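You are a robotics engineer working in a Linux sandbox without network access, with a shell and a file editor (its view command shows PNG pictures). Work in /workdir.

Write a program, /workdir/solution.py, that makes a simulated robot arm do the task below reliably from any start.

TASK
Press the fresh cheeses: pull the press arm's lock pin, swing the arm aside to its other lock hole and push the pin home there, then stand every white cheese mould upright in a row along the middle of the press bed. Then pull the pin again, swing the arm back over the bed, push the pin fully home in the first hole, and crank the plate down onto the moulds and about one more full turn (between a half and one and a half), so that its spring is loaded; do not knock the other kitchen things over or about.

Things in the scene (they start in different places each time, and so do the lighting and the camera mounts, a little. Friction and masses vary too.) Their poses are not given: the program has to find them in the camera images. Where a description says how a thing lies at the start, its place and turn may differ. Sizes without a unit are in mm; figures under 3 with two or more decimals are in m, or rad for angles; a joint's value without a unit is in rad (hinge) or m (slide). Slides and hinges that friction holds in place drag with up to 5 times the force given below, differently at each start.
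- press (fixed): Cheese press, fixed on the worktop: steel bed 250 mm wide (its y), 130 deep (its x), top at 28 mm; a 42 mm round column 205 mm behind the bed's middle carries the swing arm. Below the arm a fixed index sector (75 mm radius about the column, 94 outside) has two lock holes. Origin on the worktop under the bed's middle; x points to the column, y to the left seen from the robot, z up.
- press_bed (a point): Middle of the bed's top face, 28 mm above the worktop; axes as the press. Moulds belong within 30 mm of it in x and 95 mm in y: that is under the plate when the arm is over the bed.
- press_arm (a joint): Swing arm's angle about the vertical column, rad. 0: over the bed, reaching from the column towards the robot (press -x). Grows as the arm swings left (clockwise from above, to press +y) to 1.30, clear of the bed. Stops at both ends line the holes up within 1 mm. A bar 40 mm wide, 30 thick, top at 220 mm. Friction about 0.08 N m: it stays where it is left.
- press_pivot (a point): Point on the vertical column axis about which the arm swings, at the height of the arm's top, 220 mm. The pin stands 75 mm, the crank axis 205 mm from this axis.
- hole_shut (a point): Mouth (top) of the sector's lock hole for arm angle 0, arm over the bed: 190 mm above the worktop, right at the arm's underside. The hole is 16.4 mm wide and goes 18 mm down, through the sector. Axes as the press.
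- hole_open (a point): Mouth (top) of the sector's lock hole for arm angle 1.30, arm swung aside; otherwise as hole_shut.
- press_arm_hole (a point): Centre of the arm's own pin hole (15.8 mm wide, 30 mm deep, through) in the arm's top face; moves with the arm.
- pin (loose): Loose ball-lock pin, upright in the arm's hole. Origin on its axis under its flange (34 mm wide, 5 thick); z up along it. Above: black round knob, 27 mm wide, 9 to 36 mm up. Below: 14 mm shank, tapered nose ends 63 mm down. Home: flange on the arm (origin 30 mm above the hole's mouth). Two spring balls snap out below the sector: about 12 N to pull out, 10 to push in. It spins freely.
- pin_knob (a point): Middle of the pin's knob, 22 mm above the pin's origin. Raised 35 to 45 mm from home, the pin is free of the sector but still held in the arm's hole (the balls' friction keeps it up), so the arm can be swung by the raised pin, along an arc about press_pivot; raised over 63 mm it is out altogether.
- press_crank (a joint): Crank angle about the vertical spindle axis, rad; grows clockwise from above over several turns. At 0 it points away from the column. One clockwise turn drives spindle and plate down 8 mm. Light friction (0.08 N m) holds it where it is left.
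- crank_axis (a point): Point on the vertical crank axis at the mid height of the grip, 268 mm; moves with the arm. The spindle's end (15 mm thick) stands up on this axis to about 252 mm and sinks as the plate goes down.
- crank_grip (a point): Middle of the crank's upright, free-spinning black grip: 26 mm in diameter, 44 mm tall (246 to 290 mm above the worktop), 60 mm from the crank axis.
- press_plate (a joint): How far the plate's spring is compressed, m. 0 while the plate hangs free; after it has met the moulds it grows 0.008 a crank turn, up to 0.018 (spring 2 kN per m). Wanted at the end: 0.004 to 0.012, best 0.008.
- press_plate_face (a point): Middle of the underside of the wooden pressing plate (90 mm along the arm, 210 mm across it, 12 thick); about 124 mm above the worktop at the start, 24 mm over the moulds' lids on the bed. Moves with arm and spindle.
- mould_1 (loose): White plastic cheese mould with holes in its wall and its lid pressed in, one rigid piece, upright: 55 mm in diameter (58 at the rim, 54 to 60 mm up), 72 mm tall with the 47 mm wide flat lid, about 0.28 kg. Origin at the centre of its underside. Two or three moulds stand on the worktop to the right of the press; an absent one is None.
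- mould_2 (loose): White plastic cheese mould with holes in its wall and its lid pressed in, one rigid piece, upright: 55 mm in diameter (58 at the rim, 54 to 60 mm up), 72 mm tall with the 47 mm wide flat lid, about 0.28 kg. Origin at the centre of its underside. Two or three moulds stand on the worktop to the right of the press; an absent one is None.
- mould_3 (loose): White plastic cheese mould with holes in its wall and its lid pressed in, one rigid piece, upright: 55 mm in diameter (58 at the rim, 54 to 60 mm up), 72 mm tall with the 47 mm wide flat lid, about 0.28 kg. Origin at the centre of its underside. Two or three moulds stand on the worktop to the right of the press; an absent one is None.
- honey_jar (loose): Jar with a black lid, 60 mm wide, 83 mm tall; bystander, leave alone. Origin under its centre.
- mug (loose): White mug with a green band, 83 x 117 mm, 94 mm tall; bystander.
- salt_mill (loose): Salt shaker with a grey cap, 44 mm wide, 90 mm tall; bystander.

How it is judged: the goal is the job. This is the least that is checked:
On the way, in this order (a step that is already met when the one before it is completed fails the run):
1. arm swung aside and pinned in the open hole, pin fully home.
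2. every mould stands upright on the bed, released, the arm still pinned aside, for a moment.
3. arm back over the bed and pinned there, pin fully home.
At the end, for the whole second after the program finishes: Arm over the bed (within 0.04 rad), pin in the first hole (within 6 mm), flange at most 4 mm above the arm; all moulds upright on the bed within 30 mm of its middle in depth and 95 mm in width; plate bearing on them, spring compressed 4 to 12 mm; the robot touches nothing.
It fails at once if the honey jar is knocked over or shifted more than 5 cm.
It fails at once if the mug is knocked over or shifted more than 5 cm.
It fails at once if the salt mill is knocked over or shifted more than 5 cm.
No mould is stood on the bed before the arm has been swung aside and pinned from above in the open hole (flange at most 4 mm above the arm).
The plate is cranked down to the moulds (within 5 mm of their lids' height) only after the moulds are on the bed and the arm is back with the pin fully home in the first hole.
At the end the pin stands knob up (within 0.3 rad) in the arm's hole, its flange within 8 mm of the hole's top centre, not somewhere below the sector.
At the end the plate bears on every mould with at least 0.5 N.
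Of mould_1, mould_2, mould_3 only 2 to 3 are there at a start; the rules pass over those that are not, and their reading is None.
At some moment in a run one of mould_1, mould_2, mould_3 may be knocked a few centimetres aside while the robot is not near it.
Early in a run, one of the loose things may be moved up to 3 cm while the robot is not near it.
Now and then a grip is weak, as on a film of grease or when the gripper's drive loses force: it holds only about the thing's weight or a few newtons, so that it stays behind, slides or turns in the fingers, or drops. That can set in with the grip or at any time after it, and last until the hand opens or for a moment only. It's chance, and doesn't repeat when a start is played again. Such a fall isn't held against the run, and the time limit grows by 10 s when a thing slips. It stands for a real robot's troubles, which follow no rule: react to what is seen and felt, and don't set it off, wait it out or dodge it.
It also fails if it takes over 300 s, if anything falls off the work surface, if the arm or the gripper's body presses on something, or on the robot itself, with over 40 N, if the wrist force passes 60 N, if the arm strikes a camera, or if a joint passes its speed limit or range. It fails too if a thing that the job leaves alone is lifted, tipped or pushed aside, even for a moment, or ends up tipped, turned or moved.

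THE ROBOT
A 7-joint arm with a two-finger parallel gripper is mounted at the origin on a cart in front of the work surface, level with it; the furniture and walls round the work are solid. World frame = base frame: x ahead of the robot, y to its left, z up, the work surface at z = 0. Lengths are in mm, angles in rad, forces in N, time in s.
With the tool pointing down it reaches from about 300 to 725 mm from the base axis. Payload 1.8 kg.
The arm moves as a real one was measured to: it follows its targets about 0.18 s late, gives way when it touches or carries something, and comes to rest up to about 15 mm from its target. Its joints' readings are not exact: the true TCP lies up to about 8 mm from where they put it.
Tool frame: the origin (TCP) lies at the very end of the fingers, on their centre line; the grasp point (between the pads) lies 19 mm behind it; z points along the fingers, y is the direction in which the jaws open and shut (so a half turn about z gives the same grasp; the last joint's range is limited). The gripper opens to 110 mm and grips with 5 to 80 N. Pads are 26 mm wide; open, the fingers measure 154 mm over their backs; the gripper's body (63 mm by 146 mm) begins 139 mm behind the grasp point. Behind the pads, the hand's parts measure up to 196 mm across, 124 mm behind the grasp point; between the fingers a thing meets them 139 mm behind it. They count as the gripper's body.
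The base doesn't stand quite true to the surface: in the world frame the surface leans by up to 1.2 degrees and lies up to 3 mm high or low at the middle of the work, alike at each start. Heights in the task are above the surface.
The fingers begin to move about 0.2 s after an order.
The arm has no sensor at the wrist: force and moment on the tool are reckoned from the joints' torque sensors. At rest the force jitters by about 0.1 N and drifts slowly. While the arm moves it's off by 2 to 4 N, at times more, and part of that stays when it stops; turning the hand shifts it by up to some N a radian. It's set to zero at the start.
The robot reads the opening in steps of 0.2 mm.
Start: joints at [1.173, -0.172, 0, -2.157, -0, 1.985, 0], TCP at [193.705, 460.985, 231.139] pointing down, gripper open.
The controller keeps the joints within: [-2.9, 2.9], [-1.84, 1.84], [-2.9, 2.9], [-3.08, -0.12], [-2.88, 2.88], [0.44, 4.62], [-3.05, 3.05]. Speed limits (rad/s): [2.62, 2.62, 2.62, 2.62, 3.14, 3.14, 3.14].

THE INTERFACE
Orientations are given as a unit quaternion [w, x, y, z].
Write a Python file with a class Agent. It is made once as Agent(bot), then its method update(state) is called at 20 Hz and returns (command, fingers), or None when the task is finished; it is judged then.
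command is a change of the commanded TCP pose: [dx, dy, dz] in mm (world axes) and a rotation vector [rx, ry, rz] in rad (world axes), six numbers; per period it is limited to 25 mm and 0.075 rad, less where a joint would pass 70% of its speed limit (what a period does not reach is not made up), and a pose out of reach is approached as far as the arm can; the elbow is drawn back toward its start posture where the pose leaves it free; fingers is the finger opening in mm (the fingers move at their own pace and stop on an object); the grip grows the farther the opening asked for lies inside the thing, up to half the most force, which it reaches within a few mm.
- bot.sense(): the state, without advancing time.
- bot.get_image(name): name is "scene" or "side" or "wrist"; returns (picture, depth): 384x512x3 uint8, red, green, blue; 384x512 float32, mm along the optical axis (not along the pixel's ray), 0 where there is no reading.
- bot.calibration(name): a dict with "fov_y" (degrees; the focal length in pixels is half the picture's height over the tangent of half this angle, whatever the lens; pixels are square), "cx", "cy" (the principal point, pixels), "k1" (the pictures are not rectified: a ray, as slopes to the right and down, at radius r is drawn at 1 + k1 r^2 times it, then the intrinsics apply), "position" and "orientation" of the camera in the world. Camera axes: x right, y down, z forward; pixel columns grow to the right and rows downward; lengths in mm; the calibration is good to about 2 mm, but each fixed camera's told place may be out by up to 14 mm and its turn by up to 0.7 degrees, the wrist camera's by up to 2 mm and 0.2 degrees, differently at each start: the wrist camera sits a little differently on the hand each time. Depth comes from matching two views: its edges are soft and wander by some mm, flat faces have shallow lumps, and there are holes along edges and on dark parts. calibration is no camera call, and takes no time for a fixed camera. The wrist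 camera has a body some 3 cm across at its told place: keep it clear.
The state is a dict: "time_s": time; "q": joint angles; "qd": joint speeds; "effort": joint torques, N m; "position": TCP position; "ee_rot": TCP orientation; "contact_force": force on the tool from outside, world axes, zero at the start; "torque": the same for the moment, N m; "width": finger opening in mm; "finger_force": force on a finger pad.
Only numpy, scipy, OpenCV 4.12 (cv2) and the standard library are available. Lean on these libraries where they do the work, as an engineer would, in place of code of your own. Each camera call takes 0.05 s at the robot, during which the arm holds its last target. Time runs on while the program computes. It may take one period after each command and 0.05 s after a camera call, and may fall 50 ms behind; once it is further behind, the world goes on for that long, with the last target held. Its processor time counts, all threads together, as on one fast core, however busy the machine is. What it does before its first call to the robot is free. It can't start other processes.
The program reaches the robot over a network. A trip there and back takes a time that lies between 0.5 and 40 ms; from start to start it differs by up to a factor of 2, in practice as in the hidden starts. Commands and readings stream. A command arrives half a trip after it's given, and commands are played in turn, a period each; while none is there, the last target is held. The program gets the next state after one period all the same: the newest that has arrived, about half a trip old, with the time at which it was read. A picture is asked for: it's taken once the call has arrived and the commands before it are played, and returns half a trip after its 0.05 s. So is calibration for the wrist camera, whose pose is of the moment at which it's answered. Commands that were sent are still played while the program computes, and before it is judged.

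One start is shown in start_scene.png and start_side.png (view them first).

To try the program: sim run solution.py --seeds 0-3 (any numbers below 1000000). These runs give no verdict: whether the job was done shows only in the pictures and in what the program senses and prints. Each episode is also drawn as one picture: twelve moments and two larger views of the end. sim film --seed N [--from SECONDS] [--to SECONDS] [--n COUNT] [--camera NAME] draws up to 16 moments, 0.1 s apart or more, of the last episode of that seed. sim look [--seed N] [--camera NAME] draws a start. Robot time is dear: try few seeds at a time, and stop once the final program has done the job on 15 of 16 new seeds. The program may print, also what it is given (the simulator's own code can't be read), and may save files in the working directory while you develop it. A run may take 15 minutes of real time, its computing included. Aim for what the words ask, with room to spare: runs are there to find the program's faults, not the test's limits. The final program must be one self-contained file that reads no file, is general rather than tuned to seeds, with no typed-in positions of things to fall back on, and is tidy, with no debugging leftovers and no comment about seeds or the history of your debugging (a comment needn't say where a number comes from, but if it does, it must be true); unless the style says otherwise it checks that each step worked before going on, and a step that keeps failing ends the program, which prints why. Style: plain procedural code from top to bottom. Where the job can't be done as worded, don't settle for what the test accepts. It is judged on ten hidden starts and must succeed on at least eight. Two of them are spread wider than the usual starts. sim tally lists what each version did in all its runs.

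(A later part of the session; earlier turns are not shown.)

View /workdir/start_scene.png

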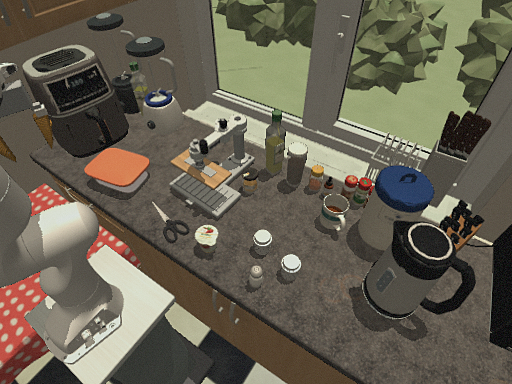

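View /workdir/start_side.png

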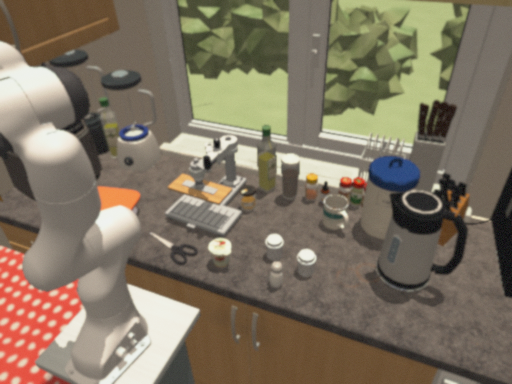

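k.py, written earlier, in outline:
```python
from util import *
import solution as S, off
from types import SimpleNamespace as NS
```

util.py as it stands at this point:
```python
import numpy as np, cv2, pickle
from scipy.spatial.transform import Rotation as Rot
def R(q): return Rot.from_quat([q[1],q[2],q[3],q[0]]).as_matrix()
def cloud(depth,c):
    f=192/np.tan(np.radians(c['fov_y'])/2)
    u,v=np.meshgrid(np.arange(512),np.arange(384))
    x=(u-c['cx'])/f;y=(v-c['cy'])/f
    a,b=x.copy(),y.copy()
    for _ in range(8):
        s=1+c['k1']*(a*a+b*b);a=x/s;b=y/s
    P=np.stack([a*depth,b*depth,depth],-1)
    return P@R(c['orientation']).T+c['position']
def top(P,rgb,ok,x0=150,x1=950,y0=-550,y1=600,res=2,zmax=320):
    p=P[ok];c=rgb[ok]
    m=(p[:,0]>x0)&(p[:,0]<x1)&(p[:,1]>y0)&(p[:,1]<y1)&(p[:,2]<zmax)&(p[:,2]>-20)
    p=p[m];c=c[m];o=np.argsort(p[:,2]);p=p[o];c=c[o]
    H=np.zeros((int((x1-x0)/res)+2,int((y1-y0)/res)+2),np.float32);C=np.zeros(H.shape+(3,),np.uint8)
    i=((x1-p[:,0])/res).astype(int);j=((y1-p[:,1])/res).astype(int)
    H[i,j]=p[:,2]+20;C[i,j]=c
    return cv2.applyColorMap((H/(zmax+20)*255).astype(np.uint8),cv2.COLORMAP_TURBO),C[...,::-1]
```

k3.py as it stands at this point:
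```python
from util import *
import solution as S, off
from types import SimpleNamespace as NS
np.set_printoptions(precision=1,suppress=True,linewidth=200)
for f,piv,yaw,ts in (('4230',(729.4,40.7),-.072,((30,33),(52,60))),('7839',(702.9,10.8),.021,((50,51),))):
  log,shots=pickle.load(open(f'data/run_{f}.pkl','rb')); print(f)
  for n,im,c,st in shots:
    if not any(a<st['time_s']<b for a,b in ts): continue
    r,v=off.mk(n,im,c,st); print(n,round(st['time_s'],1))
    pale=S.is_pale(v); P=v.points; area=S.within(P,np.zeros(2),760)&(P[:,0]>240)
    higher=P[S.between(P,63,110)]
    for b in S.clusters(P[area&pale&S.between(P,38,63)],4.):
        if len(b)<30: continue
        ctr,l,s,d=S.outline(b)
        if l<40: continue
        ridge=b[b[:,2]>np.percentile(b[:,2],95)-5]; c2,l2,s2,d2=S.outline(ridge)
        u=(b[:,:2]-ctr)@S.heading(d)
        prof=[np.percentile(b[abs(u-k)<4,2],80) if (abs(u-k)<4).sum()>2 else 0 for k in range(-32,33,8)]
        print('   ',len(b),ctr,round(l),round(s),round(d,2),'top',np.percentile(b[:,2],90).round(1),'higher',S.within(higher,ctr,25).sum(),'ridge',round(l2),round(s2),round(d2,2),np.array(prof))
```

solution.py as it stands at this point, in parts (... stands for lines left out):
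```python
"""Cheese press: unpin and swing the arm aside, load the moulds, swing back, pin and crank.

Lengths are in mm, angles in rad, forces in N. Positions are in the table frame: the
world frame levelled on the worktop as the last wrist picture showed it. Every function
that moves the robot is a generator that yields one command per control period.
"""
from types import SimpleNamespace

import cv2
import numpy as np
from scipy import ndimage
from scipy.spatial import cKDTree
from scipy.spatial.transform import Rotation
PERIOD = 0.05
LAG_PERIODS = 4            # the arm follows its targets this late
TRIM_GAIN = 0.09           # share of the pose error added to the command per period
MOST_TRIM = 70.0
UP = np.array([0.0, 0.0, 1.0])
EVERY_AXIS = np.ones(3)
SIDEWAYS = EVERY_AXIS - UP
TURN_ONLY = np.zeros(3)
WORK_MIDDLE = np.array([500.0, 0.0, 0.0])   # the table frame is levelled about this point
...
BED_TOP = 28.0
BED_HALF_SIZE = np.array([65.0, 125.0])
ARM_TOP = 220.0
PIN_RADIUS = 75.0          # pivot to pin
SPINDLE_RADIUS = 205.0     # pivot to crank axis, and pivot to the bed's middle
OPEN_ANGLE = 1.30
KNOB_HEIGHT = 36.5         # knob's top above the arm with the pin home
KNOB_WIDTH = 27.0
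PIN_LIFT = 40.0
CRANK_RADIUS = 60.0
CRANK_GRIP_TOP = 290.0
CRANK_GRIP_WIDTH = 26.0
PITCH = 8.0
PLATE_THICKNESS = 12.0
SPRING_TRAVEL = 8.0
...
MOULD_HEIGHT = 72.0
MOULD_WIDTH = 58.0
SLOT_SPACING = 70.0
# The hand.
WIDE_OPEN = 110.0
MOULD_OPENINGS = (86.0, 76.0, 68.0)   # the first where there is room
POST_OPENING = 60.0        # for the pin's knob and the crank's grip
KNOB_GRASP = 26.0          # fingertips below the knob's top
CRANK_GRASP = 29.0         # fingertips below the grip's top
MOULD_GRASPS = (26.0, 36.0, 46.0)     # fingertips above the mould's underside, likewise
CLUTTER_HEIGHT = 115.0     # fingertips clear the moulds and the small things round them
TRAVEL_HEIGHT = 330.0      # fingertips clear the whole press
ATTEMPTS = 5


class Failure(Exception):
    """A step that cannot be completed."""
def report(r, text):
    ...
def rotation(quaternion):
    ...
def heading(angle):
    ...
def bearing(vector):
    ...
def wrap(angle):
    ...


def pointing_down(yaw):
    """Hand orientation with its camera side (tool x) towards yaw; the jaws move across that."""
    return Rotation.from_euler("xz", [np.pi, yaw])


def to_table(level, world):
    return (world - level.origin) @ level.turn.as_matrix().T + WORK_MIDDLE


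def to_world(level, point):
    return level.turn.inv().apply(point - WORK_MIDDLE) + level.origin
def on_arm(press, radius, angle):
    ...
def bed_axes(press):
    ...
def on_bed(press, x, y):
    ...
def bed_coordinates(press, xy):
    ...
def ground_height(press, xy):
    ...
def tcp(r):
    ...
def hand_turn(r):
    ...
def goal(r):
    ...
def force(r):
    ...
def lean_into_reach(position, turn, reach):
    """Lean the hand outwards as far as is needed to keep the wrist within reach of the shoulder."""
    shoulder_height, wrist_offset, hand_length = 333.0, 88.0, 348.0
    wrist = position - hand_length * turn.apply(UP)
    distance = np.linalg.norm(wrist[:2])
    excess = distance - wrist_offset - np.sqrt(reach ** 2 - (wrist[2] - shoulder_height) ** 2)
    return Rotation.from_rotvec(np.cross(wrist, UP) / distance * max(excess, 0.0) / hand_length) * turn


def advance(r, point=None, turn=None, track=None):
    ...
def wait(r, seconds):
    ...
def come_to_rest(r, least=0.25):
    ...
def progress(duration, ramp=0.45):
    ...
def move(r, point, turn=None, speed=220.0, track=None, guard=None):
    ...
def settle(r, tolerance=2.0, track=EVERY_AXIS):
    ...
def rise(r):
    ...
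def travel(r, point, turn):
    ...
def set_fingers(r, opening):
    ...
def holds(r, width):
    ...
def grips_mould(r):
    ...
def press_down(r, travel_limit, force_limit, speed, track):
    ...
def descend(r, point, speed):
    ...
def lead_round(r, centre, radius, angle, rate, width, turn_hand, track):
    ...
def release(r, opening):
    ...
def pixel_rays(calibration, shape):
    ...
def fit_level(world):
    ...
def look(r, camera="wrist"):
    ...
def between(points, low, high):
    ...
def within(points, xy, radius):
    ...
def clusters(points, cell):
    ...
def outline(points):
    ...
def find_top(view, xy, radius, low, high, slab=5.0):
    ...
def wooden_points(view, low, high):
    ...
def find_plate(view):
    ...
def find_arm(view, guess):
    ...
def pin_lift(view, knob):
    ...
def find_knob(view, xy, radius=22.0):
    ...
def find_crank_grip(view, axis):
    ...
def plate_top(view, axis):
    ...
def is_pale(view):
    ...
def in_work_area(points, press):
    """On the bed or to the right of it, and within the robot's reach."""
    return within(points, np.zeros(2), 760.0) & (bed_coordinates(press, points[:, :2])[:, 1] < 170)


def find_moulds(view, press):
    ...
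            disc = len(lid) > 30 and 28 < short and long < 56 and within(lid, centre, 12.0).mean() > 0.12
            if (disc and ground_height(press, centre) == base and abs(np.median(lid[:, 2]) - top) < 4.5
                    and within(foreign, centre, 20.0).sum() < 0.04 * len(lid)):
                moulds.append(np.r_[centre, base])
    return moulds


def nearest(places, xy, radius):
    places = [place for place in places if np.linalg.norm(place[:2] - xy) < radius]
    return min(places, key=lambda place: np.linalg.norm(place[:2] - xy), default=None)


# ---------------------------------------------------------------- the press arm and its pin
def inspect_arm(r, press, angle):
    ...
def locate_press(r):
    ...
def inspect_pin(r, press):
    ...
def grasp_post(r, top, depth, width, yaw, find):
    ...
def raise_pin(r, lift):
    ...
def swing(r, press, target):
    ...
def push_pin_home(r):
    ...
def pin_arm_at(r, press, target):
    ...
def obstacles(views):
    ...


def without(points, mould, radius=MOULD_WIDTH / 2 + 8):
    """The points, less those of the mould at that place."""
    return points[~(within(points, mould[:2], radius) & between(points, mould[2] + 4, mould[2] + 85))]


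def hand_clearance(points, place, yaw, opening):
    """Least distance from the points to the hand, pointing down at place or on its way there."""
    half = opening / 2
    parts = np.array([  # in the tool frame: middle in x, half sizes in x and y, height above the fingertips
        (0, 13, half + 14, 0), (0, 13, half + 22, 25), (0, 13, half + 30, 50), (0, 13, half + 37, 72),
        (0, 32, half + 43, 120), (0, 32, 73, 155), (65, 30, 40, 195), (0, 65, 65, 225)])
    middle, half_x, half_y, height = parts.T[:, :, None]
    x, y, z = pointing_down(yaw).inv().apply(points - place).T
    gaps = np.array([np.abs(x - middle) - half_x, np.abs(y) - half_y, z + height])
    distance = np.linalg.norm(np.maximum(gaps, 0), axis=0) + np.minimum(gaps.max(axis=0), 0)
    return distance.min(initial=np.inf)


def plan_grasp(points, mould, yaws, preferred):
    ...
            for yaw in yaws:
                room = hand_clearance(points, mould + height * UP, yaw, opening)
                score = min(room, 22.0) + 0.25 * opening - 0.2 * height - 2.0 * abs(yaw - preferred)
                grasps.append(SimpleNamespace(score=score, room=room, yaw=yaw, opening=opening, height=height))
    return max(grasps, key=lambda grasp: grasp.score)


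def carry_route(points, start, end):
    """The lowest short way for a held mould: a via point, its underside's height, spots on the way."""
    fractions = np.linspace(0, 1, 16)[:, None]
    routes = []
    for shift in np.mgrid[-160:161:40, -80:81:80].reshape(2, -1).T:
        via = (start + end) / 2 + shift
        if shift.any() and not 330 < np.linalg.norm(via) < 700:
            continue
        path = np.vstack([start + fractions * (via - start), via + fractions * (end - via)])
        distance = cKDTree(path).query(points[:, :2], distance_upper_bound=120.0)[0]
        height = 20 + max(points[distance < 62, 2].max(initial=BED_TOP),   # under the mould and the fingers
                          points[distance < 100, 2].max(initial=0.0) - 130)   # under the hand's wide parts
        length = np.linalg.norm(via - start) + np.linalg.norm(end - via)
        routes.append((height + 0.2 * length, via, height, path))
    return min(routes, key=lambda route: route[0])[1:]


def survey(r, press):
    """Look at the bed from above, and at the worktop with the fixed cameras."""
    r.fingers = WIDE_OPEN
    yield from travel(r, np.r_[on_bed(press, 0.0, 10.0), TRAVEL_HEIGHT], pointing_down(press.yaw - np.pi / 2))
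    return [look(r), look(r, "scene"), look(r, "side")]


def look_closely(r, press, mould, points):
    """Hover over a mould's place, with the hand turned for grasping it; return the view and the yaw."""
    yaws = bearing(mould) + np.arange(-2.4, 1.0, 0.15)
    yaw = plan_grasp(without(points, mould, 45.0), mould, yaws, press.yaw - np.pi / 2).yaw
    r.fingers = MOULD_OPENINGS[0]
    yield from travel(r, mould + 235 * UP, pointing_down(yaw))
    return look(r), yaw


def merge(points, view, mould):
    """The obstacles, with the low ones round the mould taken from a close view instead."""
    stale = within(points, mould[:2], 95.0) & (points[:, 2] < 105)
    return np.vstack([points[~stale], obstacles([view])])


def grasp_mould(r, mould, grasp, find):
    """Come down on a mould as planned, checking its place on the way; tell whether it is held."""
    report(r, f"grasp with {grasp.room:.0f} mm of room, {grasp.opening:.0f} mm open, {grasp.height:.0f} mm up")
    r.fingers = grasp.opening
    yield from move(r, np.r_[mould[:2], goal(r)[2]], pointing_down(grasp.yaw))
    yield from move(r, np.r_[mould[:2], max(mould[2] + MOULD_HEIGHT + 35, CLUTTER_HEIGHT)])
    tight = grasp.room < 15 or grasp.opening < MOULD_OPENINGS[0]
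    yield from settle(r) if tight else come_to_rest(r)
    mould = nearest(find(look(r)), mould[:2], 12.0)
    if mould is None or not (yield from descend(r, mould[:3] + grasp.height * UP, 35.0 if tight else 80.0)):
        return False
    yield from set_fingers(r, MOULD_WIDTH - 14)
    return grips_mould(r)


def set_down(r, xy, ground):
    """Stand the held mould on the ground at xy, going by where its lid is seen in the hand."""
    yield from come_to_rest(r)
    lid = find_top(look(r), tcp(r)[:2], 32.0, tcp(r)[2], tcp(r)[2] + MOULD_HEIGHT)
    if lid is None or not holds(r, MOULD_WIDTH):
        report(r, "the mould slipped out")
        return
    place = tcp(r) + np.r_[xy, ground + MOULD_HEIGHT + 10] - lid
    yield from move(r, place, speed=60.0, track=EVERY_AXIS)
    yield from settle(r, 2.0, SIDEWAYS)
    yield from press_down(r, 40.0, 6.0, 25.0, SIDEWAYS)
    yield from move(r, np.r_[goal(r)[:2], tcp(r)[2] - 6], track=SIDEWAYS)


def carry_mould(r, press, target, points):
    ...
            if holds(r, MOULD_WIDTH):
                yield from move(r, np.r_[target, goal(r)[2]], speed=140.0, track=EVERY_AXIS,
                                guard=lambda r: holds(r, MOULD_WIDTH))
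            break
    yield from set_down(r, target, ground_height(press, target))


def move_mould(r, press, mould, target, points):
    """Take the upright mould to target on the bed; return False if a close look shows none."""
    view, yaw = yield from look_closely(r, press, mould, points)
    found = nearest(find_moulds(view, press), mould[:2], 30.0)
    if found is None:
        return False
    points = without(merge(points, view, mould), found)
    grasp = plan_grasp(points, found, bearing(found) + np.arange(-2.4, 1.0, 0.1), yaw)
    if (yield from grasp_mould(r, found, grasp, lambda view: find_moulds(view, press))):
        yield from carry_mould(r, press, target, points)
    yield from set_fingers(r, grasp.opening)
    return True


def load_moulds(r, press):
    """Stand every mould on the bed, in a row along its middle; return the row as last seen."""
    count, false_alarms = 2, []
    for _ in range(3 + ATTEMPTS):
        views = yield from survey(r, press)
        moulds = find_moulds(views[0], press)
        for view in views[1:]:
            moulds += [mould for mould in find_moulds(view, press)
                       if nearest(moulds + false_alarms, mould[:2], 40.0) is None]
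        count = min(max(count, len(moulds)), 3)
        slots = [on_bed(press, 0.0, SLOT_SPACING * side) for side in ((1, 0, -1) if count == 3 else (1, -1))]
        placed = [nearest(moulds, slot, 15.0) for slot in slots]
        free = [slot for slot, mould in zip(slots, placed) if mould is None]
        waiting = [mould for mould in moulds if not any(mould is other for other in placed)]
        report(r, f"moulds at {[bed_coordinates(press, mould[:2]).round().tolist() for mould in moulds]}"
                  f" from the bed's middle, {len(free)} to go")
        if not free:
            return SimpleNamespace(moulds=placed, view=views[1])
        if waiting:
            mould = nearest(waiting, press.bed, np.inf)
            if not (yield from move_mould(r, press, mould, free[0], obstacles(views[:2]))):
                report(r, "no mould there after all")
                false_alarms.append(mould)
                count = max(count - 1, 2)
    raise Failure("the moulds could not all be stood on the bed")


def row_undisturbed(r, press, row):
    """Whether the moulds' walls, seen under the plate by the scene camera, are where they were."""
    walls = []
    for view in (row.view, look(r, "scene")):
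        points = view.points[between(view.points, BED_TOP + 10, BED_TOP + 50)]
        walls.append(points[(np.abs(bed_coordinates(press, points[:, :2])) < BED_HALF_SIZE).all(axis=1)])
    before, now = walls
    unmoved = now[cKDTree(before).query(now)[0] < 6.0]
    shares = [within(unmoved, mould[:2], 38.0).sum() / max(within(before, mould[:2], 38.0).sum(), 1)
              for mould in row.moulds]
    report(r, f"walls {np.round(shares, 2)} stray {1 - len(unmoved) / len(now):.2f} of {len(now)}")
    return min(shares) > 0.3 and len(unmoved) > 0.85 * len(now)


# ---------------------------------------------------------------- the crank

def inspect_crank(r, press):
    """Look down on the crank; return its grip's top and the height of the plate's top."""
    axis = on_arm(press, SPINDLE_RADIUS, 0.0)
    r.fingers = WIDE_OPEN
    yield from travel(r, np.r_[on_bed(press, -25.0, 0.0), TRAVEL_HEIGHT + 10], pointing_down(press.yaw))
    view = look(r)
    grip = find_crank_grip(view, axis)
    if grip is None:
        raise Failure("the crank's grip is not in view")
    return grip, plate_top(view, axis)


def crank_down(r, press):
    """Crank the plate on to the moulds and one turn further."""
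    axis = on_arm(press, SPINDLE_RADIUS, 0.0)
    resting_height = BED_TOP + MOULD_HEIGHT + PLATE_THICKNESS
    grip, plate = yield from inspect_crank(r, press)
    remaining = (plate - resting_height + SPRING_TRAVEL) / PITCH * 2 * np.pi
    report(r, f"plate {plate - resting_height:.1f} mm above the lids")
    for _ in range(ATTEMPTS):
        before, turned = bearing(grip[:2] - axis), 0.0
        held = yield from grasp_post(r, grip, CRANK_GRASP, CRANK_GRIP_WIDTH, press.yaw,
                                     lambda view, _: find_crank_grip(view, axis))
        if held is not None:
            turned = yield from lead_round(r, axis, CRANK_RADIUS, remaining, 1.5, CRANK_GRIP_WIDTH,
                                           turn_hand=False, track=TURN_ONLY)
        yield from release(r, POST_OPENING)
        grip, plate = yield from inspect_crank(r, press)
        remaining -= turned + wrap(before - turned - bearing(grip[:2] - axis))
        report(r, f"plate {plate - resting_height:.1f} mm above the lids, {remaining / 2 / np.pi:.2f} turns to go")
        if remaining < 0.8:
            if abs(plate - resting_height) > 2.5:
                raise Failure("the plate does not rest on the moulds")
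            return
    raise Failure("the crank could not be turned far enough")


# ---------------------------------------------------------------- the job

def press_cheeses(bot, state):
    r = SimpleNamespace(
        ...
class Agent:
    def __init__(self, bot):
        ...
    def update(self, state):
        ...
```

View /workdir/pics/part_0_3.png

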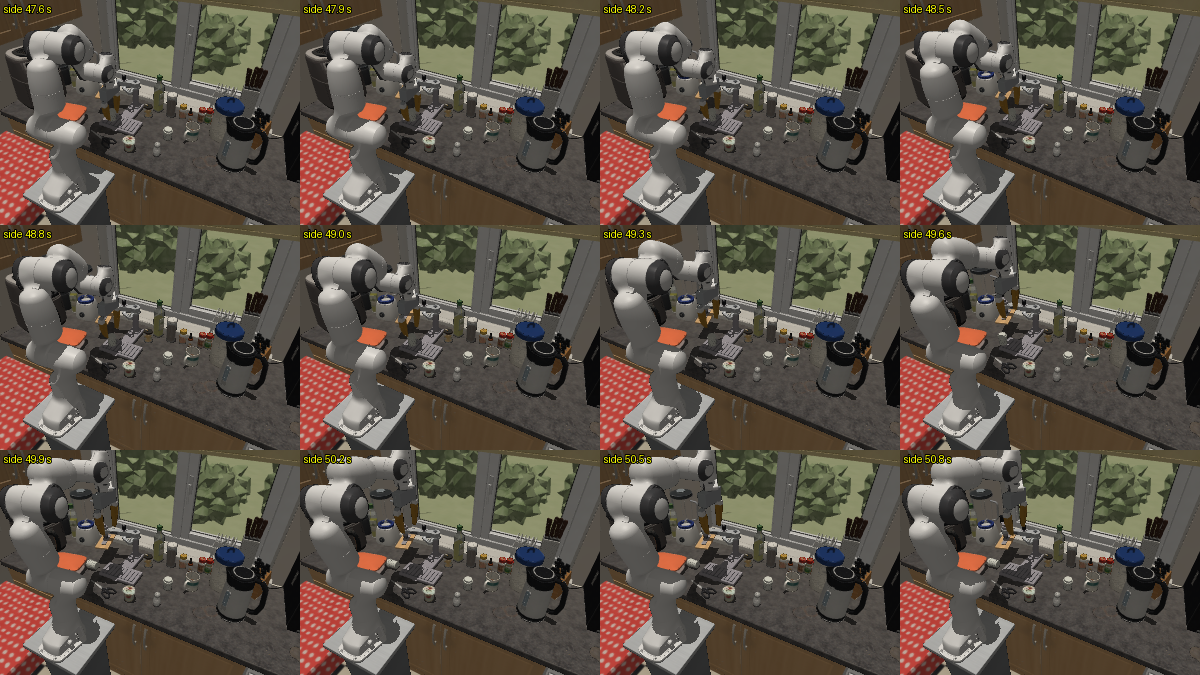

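```bash
cd /workdir; cat > ik.py <<'E'
from k import *
q0=np.array([1.173,-0.172,0,-2.157,0,1.985,0])
lo=np.array([-2.9,-1.84,-2.9,-3.08,-2.88,.44,-3.05]);hi=np.array([2.9,1.84,2.9,-.12,2.88,4.62,3.05])
def pose(q):
    Ts=fk(q);T=Ts[-1];p=T[:3,3]+348.3*T[:3,2]
    J=np.array([np.r_[np.cross(t[:3,2],p-t[:3,3])/1000,t[:3,2]] for t in Ts]).T
    return p,Rot.from_matrix(T[:3,:3]),J
def go(q,p,Rg,n=40):
    p0,R0,_=pose(q);rv=(Rg*R0.inv()).as_rotvec();m=9;vmax=0
    for s in np.linspace(0,1,n):
        qq=q.copy()
        for _ in range(2):
            pc,Rc,J=pose(q);e=np.r_[(p0+s*(p-p0)-pc)/1000,(Rot.from_rotvec(s*rv)*R0*Rc.inv()).as_rotvec()]
            Jp=J.T@np.linalg.inv(J@J.T+1e-4*np.eye(6));q=q+Jp@e+0.03*(np.eye(7)-Jp@J)@(q0-q)*np.array([0,0,1,0,0,0,0])
        m=min(m,(q-lo).min(),(hi-q).min()); vmax=max(vmax,abs(q-qq).max())
    return q,m
for spot in ([420,-200],[480,-330],[560,-300]):
  spot=np.array(spot,float);b=S.bearing(spot)
  qa,_=go(q0,np.r_[500,0,330.],S.pointing_down(0));qa,_=go(qa,np.r_[spot,330],S.pointing_down(b))
  for tilt in (1.22,0.67):
   for flip in (0,1):
    out=[]
    for d in (-2,-1.6,-1.2,-.8,0,.8,1.2,1.6,2):
        H=b+d
        if abs(S.wrap(d+flip*np.pi))>2.6: continue
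        q,m1=go(qa,np.r_[spot,330],S.pointing_down(H+flip*np.pi),20)
        T=Rot.from_euler('yz',[-tilt,H])*S.pointing_down(flip*np.pi)
        q,m2=go(q,np.r_[spot,330],T,25);q,m3=go(q,np.r_[spot,40],T,25)
        w=np.r_[spot,40]-348*T.apply(S.UP)
        out.append('%.1f:r%d m%.2f z%d'%(d,np.linalg.norm(w[:2]),min(m1,m2,m3),fk(q)[4][2,3]))
    print(spot,tilt,flip,' | '.join(out))
E
python3 ik.py
```

```text
[ 420. -200.] 1.22 0 -2.0:r670 m0.61 z223 | -1.6:r576 m0.50 z230 | -1.2:r461 m0.28 z237 | -0.8:r333 m0.08 z241 | 0.0:r138 m-0.51 z77 | 0.8:r333 m0.17 z155 | 1.2:r461 m0.35 z172 | 1.6:r576 m0.41 z188 | 2.0:r670 m0.27 z194
[ 420. -200.] 1.22 1 -2.0:r670 m0.65 z225 | -1.6:r576 m0.87 z228 | -1.2:r461 m0.67 z235 | -0.8:r333 m0.28 z241 | 0.8:r333 m0.15 z208 | 1.2:r461 m0.60 z216 | 1.6:r576 m0.58 z237 | 2.0:r670 m0.30 z237
[ 420. -200.] 0.67 0 -2.0:r588 m0.62 z355 | -1.6:r518 m0.65 z353 | -1.2:r436 m0.54 z352 | -0.8:r350 m0.32 z350 | 0.0:r249 m-0.03 z258 | 0.8:r350 m0.24 z278 | 1.2:r436 m0.49 z298 | 1.6:r518 m0.77 z317 | 2.0:r588 m0.78 z331
[ 420. -200.] 0.67 1 -2.0:r588 m0.89 z353 | -1.6:r518 m0.78 z351 | -1.2:r436 m0.54 z351 | -0.8:r350 m0.33 z350 | 0.8:r350 m0.22 z322 | 1.2:r436 m0.52 z355 | 1.6:r518 m0.83 z360 | 2.0:r588 m0.79 z363
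[ 480. -330.] 1.22 0 -2.0:r777 m0.22 z207 | -1.6:r676 m0.70 z210 | -1.2:r555 m0.54 z228 | -0.8:r425 m0.21 z239 | 0.0:r255 m-0.14 z76 | 0.8:r425 m0.44 z190 | 1.2:r555 m0.35 z232 | 1.6:r676 m0.45 z229 | 2.0:r777 m0.27 z213
[ 480. -330.] 1.22 1 -2.0:r777 m0.21 z210 | -1.6:r676 m0.84 z218 | -1.2:r555 m0.97 z228 | -0.8:r425 m0.57 z239 | 0.8:r425 m0.44 z189 | 1.2:r555 m0.95 z232 | 1.6:r676 m0.59 z230 | 2.0:r777 m0.30 z218
[ 480. -330.] 0.67 0 -2.0:r700 m0.81 z342 | -1.6:r627 m1.04 z337 | -1.2:r542 m0.87 z339 | -0.8:r458 m0.65 z341 | 0.0:r366 m0.01 z364 | 0.8:r458 m0.56 z303 | 1.2:r542 m0.70 z350 | 1.6:r627 m0.59 z354 | 2.0:r700 m0.48 z358
[ 480. -330.] 0.67 1 -2.0:r700 m0.79 z348 | -1.6:r627 m1.13 z342 | -1.2:r542 m0.87 z339 | -0.8:r458 m0.65 z340 | 0.8:r458 m0.56 z310 | 1.2:r542 m0.93 z350 | 1.6:r627 m0.93 z356 | 2.0:r700 m0.59 z360
[ 560. -300.] 1.22 0 -2.0:r826 m-0.79 z207 | -1.6:r722 m0.57 z204 | -1.2:r599 m0.68 z221 | -0.8:r470 m0.27 z237 | 0.0:r308 m-0.00 z76 | 0.8:r470 m0.36 z238 | 1.2:r599 m0.45 z229 | 1.6:r722 m0.61 z222 | 2.0:r826 m-0.59 z203
[ 560. -300.] 1.22 1 -2.0:r826 m-0.76 z209 | -1.6:r722 m0.70 z213 | -1.2:r599 m1.02 z224 | -0.8:r470 m0.63 z237 | 0.8:r470 m0.57 z218 | 1.2:r599 m1.00 z229 | 1.6:r722 m0.63 z223 | 2.0:r826 m-1.52 z215
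[ 560. -300.] 0.67 0 -2.0:r751 m-0.39 z343 | -1.6:r676 m1.01 z332 | -1.2:r592 m1.03 z329 | -0.8:r508 m0.80 z333 | 0.0:r419 m0.48 z261 | 0.8:r508 m0.83 z341 | 1.2:r592 m0.80 z346 | 1.6:r676 m0.70 z351 | 2.0:r751 m0.19 z353
[ 560. -300.] 0.67 1 -2.0:r751 m0.27 z347 | -1.6:r676 m1.09 z340 | -1.2:r592 m1.03 z335 | -0.8:r508 m0.63 z334 | 0.8:r508 m0.84 z341 | 1.2:r592 m1.11 z347 | 1.6:r676 m0.89 z352 | 2.0:r751 m-0.40 z341
```

```bash
cd /workdir; python3 - <<'E'
s=open('solution.py').read()
def rep(a,b):
    global s
    assert s.count(a)==1,(s.count(a),a)
    s=s.replace(a,b)
def block(a,b,new):
    global s
    i=s.index(a); j=s.index(b,i); s=s[:i]+new+s[j:]
rep('''CLUTTER_HEIGHT =''','''FALLEN_GRASP = 8.0         # fingertips beyond the axis of a mould that lies on its side
HAND_LENGTH = 348.0        # wrist joint to fingertips
CLUTTER_HEIGHT =''')
rep('''    shoulder_height, wrist_offset, hand_length = 333.0, 88.0, 348.0
    wrist = position - hand_length * turn.apply(UP)
''','''    shoulder_height, wrist_offset = 333.0, 88.0
    wrist = behind_tips(position, turn, HAND_LENGTH)
''')
rep("/ hand_length) * turn","/ HAND_LENGTH) * turn")
rep('''def to_table(''','''def behind_tips(position, turn, distance):
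    return position - distance * turn.apply(UP)


def to_table(''')
rep('''    """On the bed or to the right of it, and within the robot's reach."""
    return within(points, np.zeros(2), 760.0) & (bed_coordinates(press, points[:, :2])[:, 1] < 170)
''','''    """Within the robot's reach, on the bed, close round it or to the right of it."""
    reachable = within(points, np.zeros(2), 740.0) & ~within(points, np.zeros(2), 260.0)
    return reachable & (bed_coordinates(press, points[:, :2])[:, 1] < 330)
''')
rep('''def nearest(''','''def find_fallen(view, press):
    """Moulds that lie on their side: x and y of the middle, the ground's height, the lid's bearing."""
    area = in_work_area(view.points, press) & between(view.points, 36, 130)
    points, pale = view.points[area], is_pale(view)[area]
    fallen = []
    for ground in (0.0, BED_TOP):
        higher = points[between(points, ground + 63, ground + 100)]
        for body in clusters(points[pale & between(points, ground + 38, ground + 63)], 4.0):
            centre, long, short, direction = outline(body)
            if (len(body) > 70 and 62 < long < 82 and 34 < short < 58 and ground_height(press, centre) == ground
                    and abs(np.percentile(body[:, 2], 90) - ground - 55) < 5 and within(higher, centre, 25.0).sum() < 4):
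                along = (body[:, :2] - centre) @ heading(direction)
                ridge = [body[np.abs(along - u) < 5, 2].max(initial=ground) for u in (-33, -19, 19, 33)]
                lid_ahead = ridge[2] - ridge[3] > ridge[1] - ridge[0]   # the lid is narrower than the rim
                fallen.append(np.r_[centre, ground, direction if lid_ahead else direction + np.pi])
    return fallen


def nearest(''')
block('def hand_clearance(','def carry_route(','''def hand_clearance(points, place, turn, opening):
    """Least distance from the points to the hand, at a pose or on its way there fingers first."""
    half = opening / 2
    parts = np.array([  # in the tool frame: middle in x, half sizes in x and y, start behind the fingertips
        (0, 13, half + 14, 0), (0, 13, half + 22, 25), (0, 13, half + 30, 50), (0, 13, half + 37, 72),
        (0, 32, half + 43, 120), (0, 32, 73, 155), (65, 30, 40, 195), (0, 65, 65, 225), (0, 85, 85, 290)])
    middle, half_x, half_y, start = parts.T[:, :, None]
    x, y, z = ((points - place) @ turn.as_matrix()).T
    gaps = np.array([np.abs(x - middle) - half_x, np.abs(y) - half_y, z + start])
    distance = np.linalg.norm(np.maximum(gaps, 0), axis=0) + np.minimum(gaps.max(axis=0), 0)
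    return distance.min(initial=np.inf)


def plan_grasp(points, mould, preferred):
    """The grasp from above that leaves enough room, or the most, round an upright mould."""
    points = points[within(points, mould[:2], 105.0) | (within(points, mould[:2], 140.0) & (points[:, 2] > 120))]
    grasps = []
    for yaw in bearing(mould) + np.arange(-2.4, 1.0, 0.12):
        turn = pointing_down(yaw)
        for opening, height in product(MOULD_OPENINGS, MOULD_GRASPS):
            room = hand_clearance(points, mould[:3] + height * UP, turn, opening)
            score = min(room, 22.0) + 0.25 * opening - 0.2 * height - 2.0 * abs(yaw - preferred)
            grasps.append(SimpleNamespace(score=score, room=room, turn=turn, opening=opening,
                                          offset=height * UP, yaw=yaw))
    return max(grasps, key=lambda grasp: grasp.score)


def plan_fallen_grasp(points, mould):
    """A grasp across a fallen mould that leaves room, with the hand leaning towards the lid if it can."""
    points = points[within(points, mould[:2], 130.0) | (within(points, mould[:2], 330.0) & (points[:, 2] > 100))]
    grasps = []
    for flip, pitch, roll in product((0.0, np.pi), (0.5, 0.25, 0.0), np.arange(-0.45, 0.5, 0.15)):
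        hold = Rotation.from_euler("y", pitch) * pointing_down(flip)   # the hand as seen from the mould
        turn = Rotation.from_euler("xz", [roll, mould[3]]) * hold
        offset = behind_tips(MOULD_WIDTH / 2 * UP, turn, -FALLEN_GRASP)
        place = mould[:3] + offset
        wrist = behind_tips(place, turn, HAND_LENGTH)
        if abs(wrap(mould[3] + flip - bearing(mould))) > 2.5 or not 330 < np.linalg.norm(wrist[:2]) < 730:
            continue
        for opening in MOULD_OPENINGS:
            ways = [place] + [behind_tips(place, turn, APPROACH) + height * UP for height in (50, 100, 160)]
            room = min(hand_clearance(points, way, turn, opening) for way in ways)
            lower_tip = offset[2] - opening / 2 * abs(np.sin(roll)) - 8 * np.sin(pitch)
            score = min(room, 18.0, 5 * lower_tip) + 0.15 * opening + 8 * pitch - 8 * abs(roll) - 0.5 * flip
            grasps.append(SimpleNamespace(score=score, room=room, turn=turn, opening=opening,
                                          offset=offset, hold=hold, flip=flip))
    if not grasps:
        raise Failure("a fallen mould lies out of reach")
    return max(grasps, key=lambda grasp: grasp.score)


def plan_standing(points, press, grasp):
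    """A free spot right of the press, and a pose, for standing the held fallen mould on its base."""
    lean = 0.33   # from this lean it drops upright
    points = points[::2]
    poses = []
    for shift in np.mgrid[-105:106:35, -470:-189:35].reshape(2, -1).T:
        spot = press.bed + shift
        if not 430 < np.linalg.norm(spot) < 630 or within(points, spot, 70.0).any():
            continue
        for direction in bearing(spot) + np.array([-1.7, -1.4, -1.1, 1.1, 1.4, 1.7]):
            turn = Rotation.from_euler("yz", [lean - np.pi / 2, direction]) * grasp.hold
            place = behind_tips(np.r_[spot, 55.0], turn, -FALLEN_GRASP)
            wrist = behind_tips(place, turn, HAND_LENGTH)
            if 430 < np.linalg.norm(wrist[:2]) < 680:
                near = points[within(points, (spot + wrist[:2]) / 2, 300.0)]
                room = min(hand_clearance(near, place + height * UP, turn, WIDE_OPEN) for height in (-12, 70))
                poses.append((room, place, turn, direction + grasp.flip))
            if poses and poses[-1][0] > 35:
                return poses[-1][1:]
    if not poses or max(pose[0] for pose in poses) < 8:
        raise Failure("there is no room to stand a fallen mould up")
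    return max(poses, key=lambda pose: pose[0])[1:]


''')
rep("from types import","from itertools import product\nfrom types import")
rep("HAND_LENGTH = 348.0","APPROACH = 85.0            # length of the last, slow stretch to a mould\nHAND_LENGTH = 348.0")
block('def look_closely(','def set_down(','''def look_closely(r, press, mould, points):
    """Hover over a mould's place; return the view, the obstacles brought up to date and the hand's yaw."""
    yaw = plan_grasp(without(points, mould, 45.0), mould, press.yaw - np.pi / 2).yaw
    height = max(mould[2] + 235, points[within(points, mould[:2], 110.0), 2].max(initial=0.0) + 25)
    r.fingers = MOULD_OPENINGS[0]
    yield from travel(r, np.r_[mould[:2], height], pointing_down(yaw))
    view = look(r)
    stale = within(points, mould[:2], 95.0) & (points[:, 2] < 105)
    return view, np.vstack([points[~stale], obstacles([view])]), yaw


def grasp_mould(r, press, mould, grasp, find):
    """Come down on a mould as planned, checking its place on the way; tell whether it is held."""
    report(r, f"grasping with {grasp.room:.0f} mm of room, {grasp.opening:.0f} mm open")
    if grasp.room < -2:
        raise Failure("there is no room for the fingers round a mould")
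    r.fingers = grasp.opening
    above = behind_tips(mould[:3] + grasp.offset, grasp.turn, APPROACH)
    yield from move(r, np.r_[above[:2], goal(r)[2]], grasp.turn)
    tight = grasp.room < 15 or grasp.opening < MOULD_OPENINGS[0]
    if tight:
        yield from settle(r, 3.0)
        yield from move(r, above, speed=80.0, track=EVERY_AXIS)
        yield from settle(r)
    else:
        yield from move(r, above)
        yield from come_to_rest(r)
    mould = nearest(find(look(r), press), mould[:2], 12.0)
    if mould is None or not (yield from descend(r, mould[:3] + grasp.offset, 35.0 if tight else 80.0)):
        return False
    yield from set_fingers(r, MOULD_WIDTH - 16)
    return grips_mould(r)


''')
block('def move_mould(','def row_undisturbed(','''def move_mould(r, press, mould, target, points):
    """Take the upright mould to target on the bed; return False if a close look shows none."""
    view, points, yaw = yield from look_closely(r, press, mould, points)
    mould = nearest(find_moulds(view, press), mould[:2], 45.0)
    if mould is None:
        return False
    points = without(points, mould)
    grasp = plan_grasp(points, mould, yaw)
    if (yield from grasp_mould(r, press, mould, grasp, find_moulds)):
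        yield from carry_mould(r, press, target, points)
    yield from set_fingers(r, grasp.opening)
    return True


def straighten_hand(r):
    """At the travel height, point the hand down with its last joint in the middle of its range."""
    yield from rise(r)
    yield from move(r, goal(r), pointing_down(bearing(goal(r))))


def stand_up(r, press, mould, points):
    """Stand a fallen mould upright on the worktop; return False if a close look shows none."""
    view, points, _ = yield from look_closely(r, press, mould, points)
    mould = nearest(find_fallen(view, press), mould[:2], 45.0)
    if mould is None:
        return False
    report(r, "a mould has fallen over")
    along, across, height = Rotation.from_euler("z", -mould[3]).apply(points - mould[:3]).T
    points = points[(np.abs(along) > 44) | (np.abs(across) > 36) | (height > 66)]
    grasp = plan_fallen_grasp(points, mould)
    place, turn, yaw = plan_standing(points, press, grasp)
    yield from straighten_hand(r)
    held = yield from grasp_mould(r, press, mould, grasp, find_fallen)
    if not held:
        yield from set_fingers(r, grasp.opening)
    yield from move(r, behind_tips(mould[:3] + grasp.offset, grasp.turn, APPROACH), speed=70.0, track=EVERY_AXIS)
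    yield from straighten_hand(r)
    if held and holds(r, MOULD_WIDTH):
        yield from move(r, np.r_[place[:2], TRAVEL_HEIGHT], pointing_down(bearing(place)))
        yield from move(r, goal(r), pointing_down(yaw))
        yield from move(r, goal(r), turn)
        yield from move(r, place + 70 * UP)
        yield from move(r, place, speed=60.0, track=EVERY_AXIS)
        yield from settle(r, 3.0)
        yield from press_down(r, 45.0, 5.0, 25.0, SIDEWAYS)
        yield from release(r, WIDE_OPEN)
        yield from wait(r, 0.5)
        yield from rise(r)
        yield from move(r, goal(r), pointing_down(yaw))
        yield from straighten_hand(r)
    return True


def spot_moulds(views, press, find, false_alarms):
    """What find sees in a survey. The blurred side view only counts where the others are blind."""
    wrist, scene, side = views
    sharp = np.vstack([view.points[between(view.points, 45, 110)] for view in (wrist, scene)])
    distant = find(scene, press) + [mould for mould in find(side, press) if within(sharp, mould[:2], 25.0).sum() < 30]
    moulds = find(wrist, press)
    for mould in distant:
        if nearest(moulds, mould[:2], 40.0) is None and nearest(false_alarms, mould[:2], 20.0) is None:
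            moulds.append(mould)
    return moulds


def load_moulds(r, press):
    """Stand every mould on the bed, in a row along its middle; return the row as last seen."""
    count, false_alarms = 2, []
    for _ in range(4 + ATTEMPTS):
        views = yield from survey(r, press)
        moulds = spot_moulds(views, press, find_moulds, false_alarms)
        fallen = spot_moulds(views, press, find_fallen, false_alarms)
        count = min(max(count, len(moulds) + len(fallen)), 3)
        slots = [on_bed(press, 0.0, SLOT_SPACING * ((count - 1) / 2 - index)) for index in range(count)]
        placed = [nearest(moulds, slot, 15.0) for slot in slots]
        free = [slot for slot, mould in zip(slots, placed) if mould is None]
        waiting = [mould for mould in moulds if not any(mould is other for other in placed)]
        report(r, f"moulds at {[bed_coordinates(press, mould[:2]).round().tolist() for mould in moulds]}"
                  f" from the bed's middle, {len(free)} of {count} to go")
        if not free:
            return SimpleNamespace(moulds=placed, view=views[1])
        if not fallen and not waiting:
            continue
        mould = nearest(fallen or waiting, press.bed, np.inf)
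        points = obstacles(views[:2])
        if not (yield from stand_up(r, press, mould, points) if fallen else move_mould(r, press, mould, free[0], points)):
            report(r, "no mould there after all")
            false_alarms.append(mould)
            count = max(count - 1, 2)
    raise Failure("the moulds could not all be stood on the bed")


''')
open('solution.py','w').write(s)
E
cat > k4.py <<'E'
from util import *
import solution as S, off, time, glob
from types import SimpleNamespace as NS
np.set_printoptions(precision=1,suppress=True,linewidth=200)
def surveys(f,piv,yaw):
  log,shots=pickle.load(open(f'data/run_{f}.pkl','rb'))
  press=NS(pivot=np.array(piv),yaw=yaw); press.bed=S.on_arm(press,205,0)
  sh={n:np.r_[press.bed-S.find_plate(off.mk(n,im,c,st)[1])[0],0] for n,im,c,st in shots[:2]}
  for k in range(2,len(shots)-2):
    if [x[0] for x in shots[k:k+3]]==['wrist','scene','side']:
        vs=[off.mk(*x)[1] for x in shots[k:k+3]]; vs[1].points+=sh['scene']; vs[2].points+=sh['side']
        yield shots[k][3]['time_s'],press,vs
if __name__=='__main__':
 for a in (('3778',(716.1,96.7),.132),('4897',(706.4,-15.1),-.128),('4792',(702.6,11.4),.024),('7000',(731.3,5),-.121),('7527',(729.8,40.7),-.072),('7839',(702.9,10.8),.021),('4230',(729.4,40.7),-.072)):
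  print(a[0])
  for t,press,vs in surveys(*a):
    ms=S.spot_moulds(vs,press,S.find_moulds,[]); fs=S.spot_moulds(vs,press,S.find_fallen,[])
    print('  ',round(t),[len(S.find_moulds(v,press)) for v in vs],[len(S.find_fallen(v,press)) for v in vs],len(ms),fs)
    pts=S.obstacles(vs[:2])
    if a[0]=='4792' and round(t)==42:
        t0=time.process_time(); g=S.plan_grasp(S.without(pts,ms[0]),ms[0],-1.5); print(g,time.process_time()-t0)
    if round(t) in(51,60):
      for m in fs:
        t0=time.process_time()
        al,ac,h=Rot.from_euler("z",-m[3]).apply(pts-m[:3]).T; p=pts[(abs(al)>44)|(abs(ac)>36)|(h>66)]
        g=S.plan_fallen_grasp(p,m); print(g.room,g.opening,g.flip,g.turn.apply(S.UP)*10,time.process_time()-t0); print(S.plan_standing(p,press,g)[::2],time.process_time()-t0)
E
python3 k4.py
```

```text
3778
   32 [0, 2, 2] [0, 0, 0] 2 []
   59 [1, 2, 2] [0, 0, 0] 2 []
   86 [2, 2, 1] [0, 0, 0] 2 []
4897
   32 [0, 3, 3] [0, 0, 0] 3 []
   54 [1, 3, 2] [0, 0, 0] 3 []
   80 [2, 3, 2] [0, 0, 0] 3 []
   105 [3, 3, 2] [0, 0, 0] 3 []
4792
   32 [1, 2, 2] [0, 0, 0] 2 []
   42 [1, 2, 2] [0, 0, 0] 2 []
namespace(score=np.float64(23.690119514236173), room=np.float64(13.500000000000007), turn=Rotation.from_matrix(array([[-0.8, -0.6, -0. ],
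                            [-0.6,  0.8,  0. ],
                            [ 0. ,  0. , -1. ]])), opening=86.0, offset=array([ 0.,  0., 46.]), yaw=np.float64(-2.554940242881915)) 0.08328102800000003
   61 [1, 2, 1] [0, 0, 0] 2 []
   83 [2, 2, 1] [0, 0, 0] 2 []
7000
   31 [1, 2, 2] [0, 0, 0] 2 []
   53 [1, 2, 1] [0, 0, 0] 2 []
   78 [2, 2, 1] [0, 0, 0] 2 []
7527
   31 [0, 2, 2] [0, 0, 0] 2 []
   39 [0, 2, 2] [0, 0, 0] 2 []
   48 [0, 2, 2] [0, 0, 0] 2 []
   72 [1, 2, 2] [0, 0, 0] 2 []
   89 [1, 2, 2] [0, 0, 0] 2 []
   113 [2, 2, 2] [0, 0, 0] 2 []
7839
   30 [1, 2, 2] [0, 0, 0] 2 []
   51 [0, 1, 1] [1, 1, 0] 1 [array([500.1, 221.3,   0. ,   1.6])]
-5.67578732013374 68.0 0.0 [ 0.1 -2.5 -9.7] 0.2034570529999975
(array([ 399.5, -462. ,   50.6]), np.float64(0.23240147521797605)) 0.20664975199999702
   76 [1, 1, 1] [1, 0, 0] 1 [array([503. , 222.4,   0. ,   1.6])]
   77 [1, 1, 1] [1, 1, 1] 1 [array([503.6, 221. ,   0. ,   1.6])]
   78 [1, 1, 2] [1, 0, 1] 1 [array([503.1, 220. ,   0. ,   1.6])]
   84 [1, 1, 0] [1, 1, 1] 1 [array([502.3, 221.2,   0. ,   1.6])]
   86 [1, 1, 1] [1, 0, 1] 1 [array([502.7, 221. ,   0. ,   1.6])]
   87 [1, 1, 1] [1, 1, 1] 1 [array([502.8, 220.7,   0. ,   1.6])]
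4230
   10 [0, 2, 2] [0, 0, 0] 2 []
   60 [0, 0, 0] [0, 2, 2] 0 [array([ 376.6, -473.2,    0. ,    0.7]), array([ 450. , -278.3,    0. ,    4.5])]
49.45574840456667 86.0 0.0 [-3.6 -3.2 -8.8] 0.14867948299999512
(array([ 529. , -201. ,   49.1]), np.float64(0.7284257016828164)) 0.17594459299999698
22.821047841092923 86.0 0.0 [-0.2  5.  -8.7] 0.07733735999999425
(array([ 494.4, -271.6,   49.1]), np.float64(0.589214455776308)) 0.14400375399999632
```

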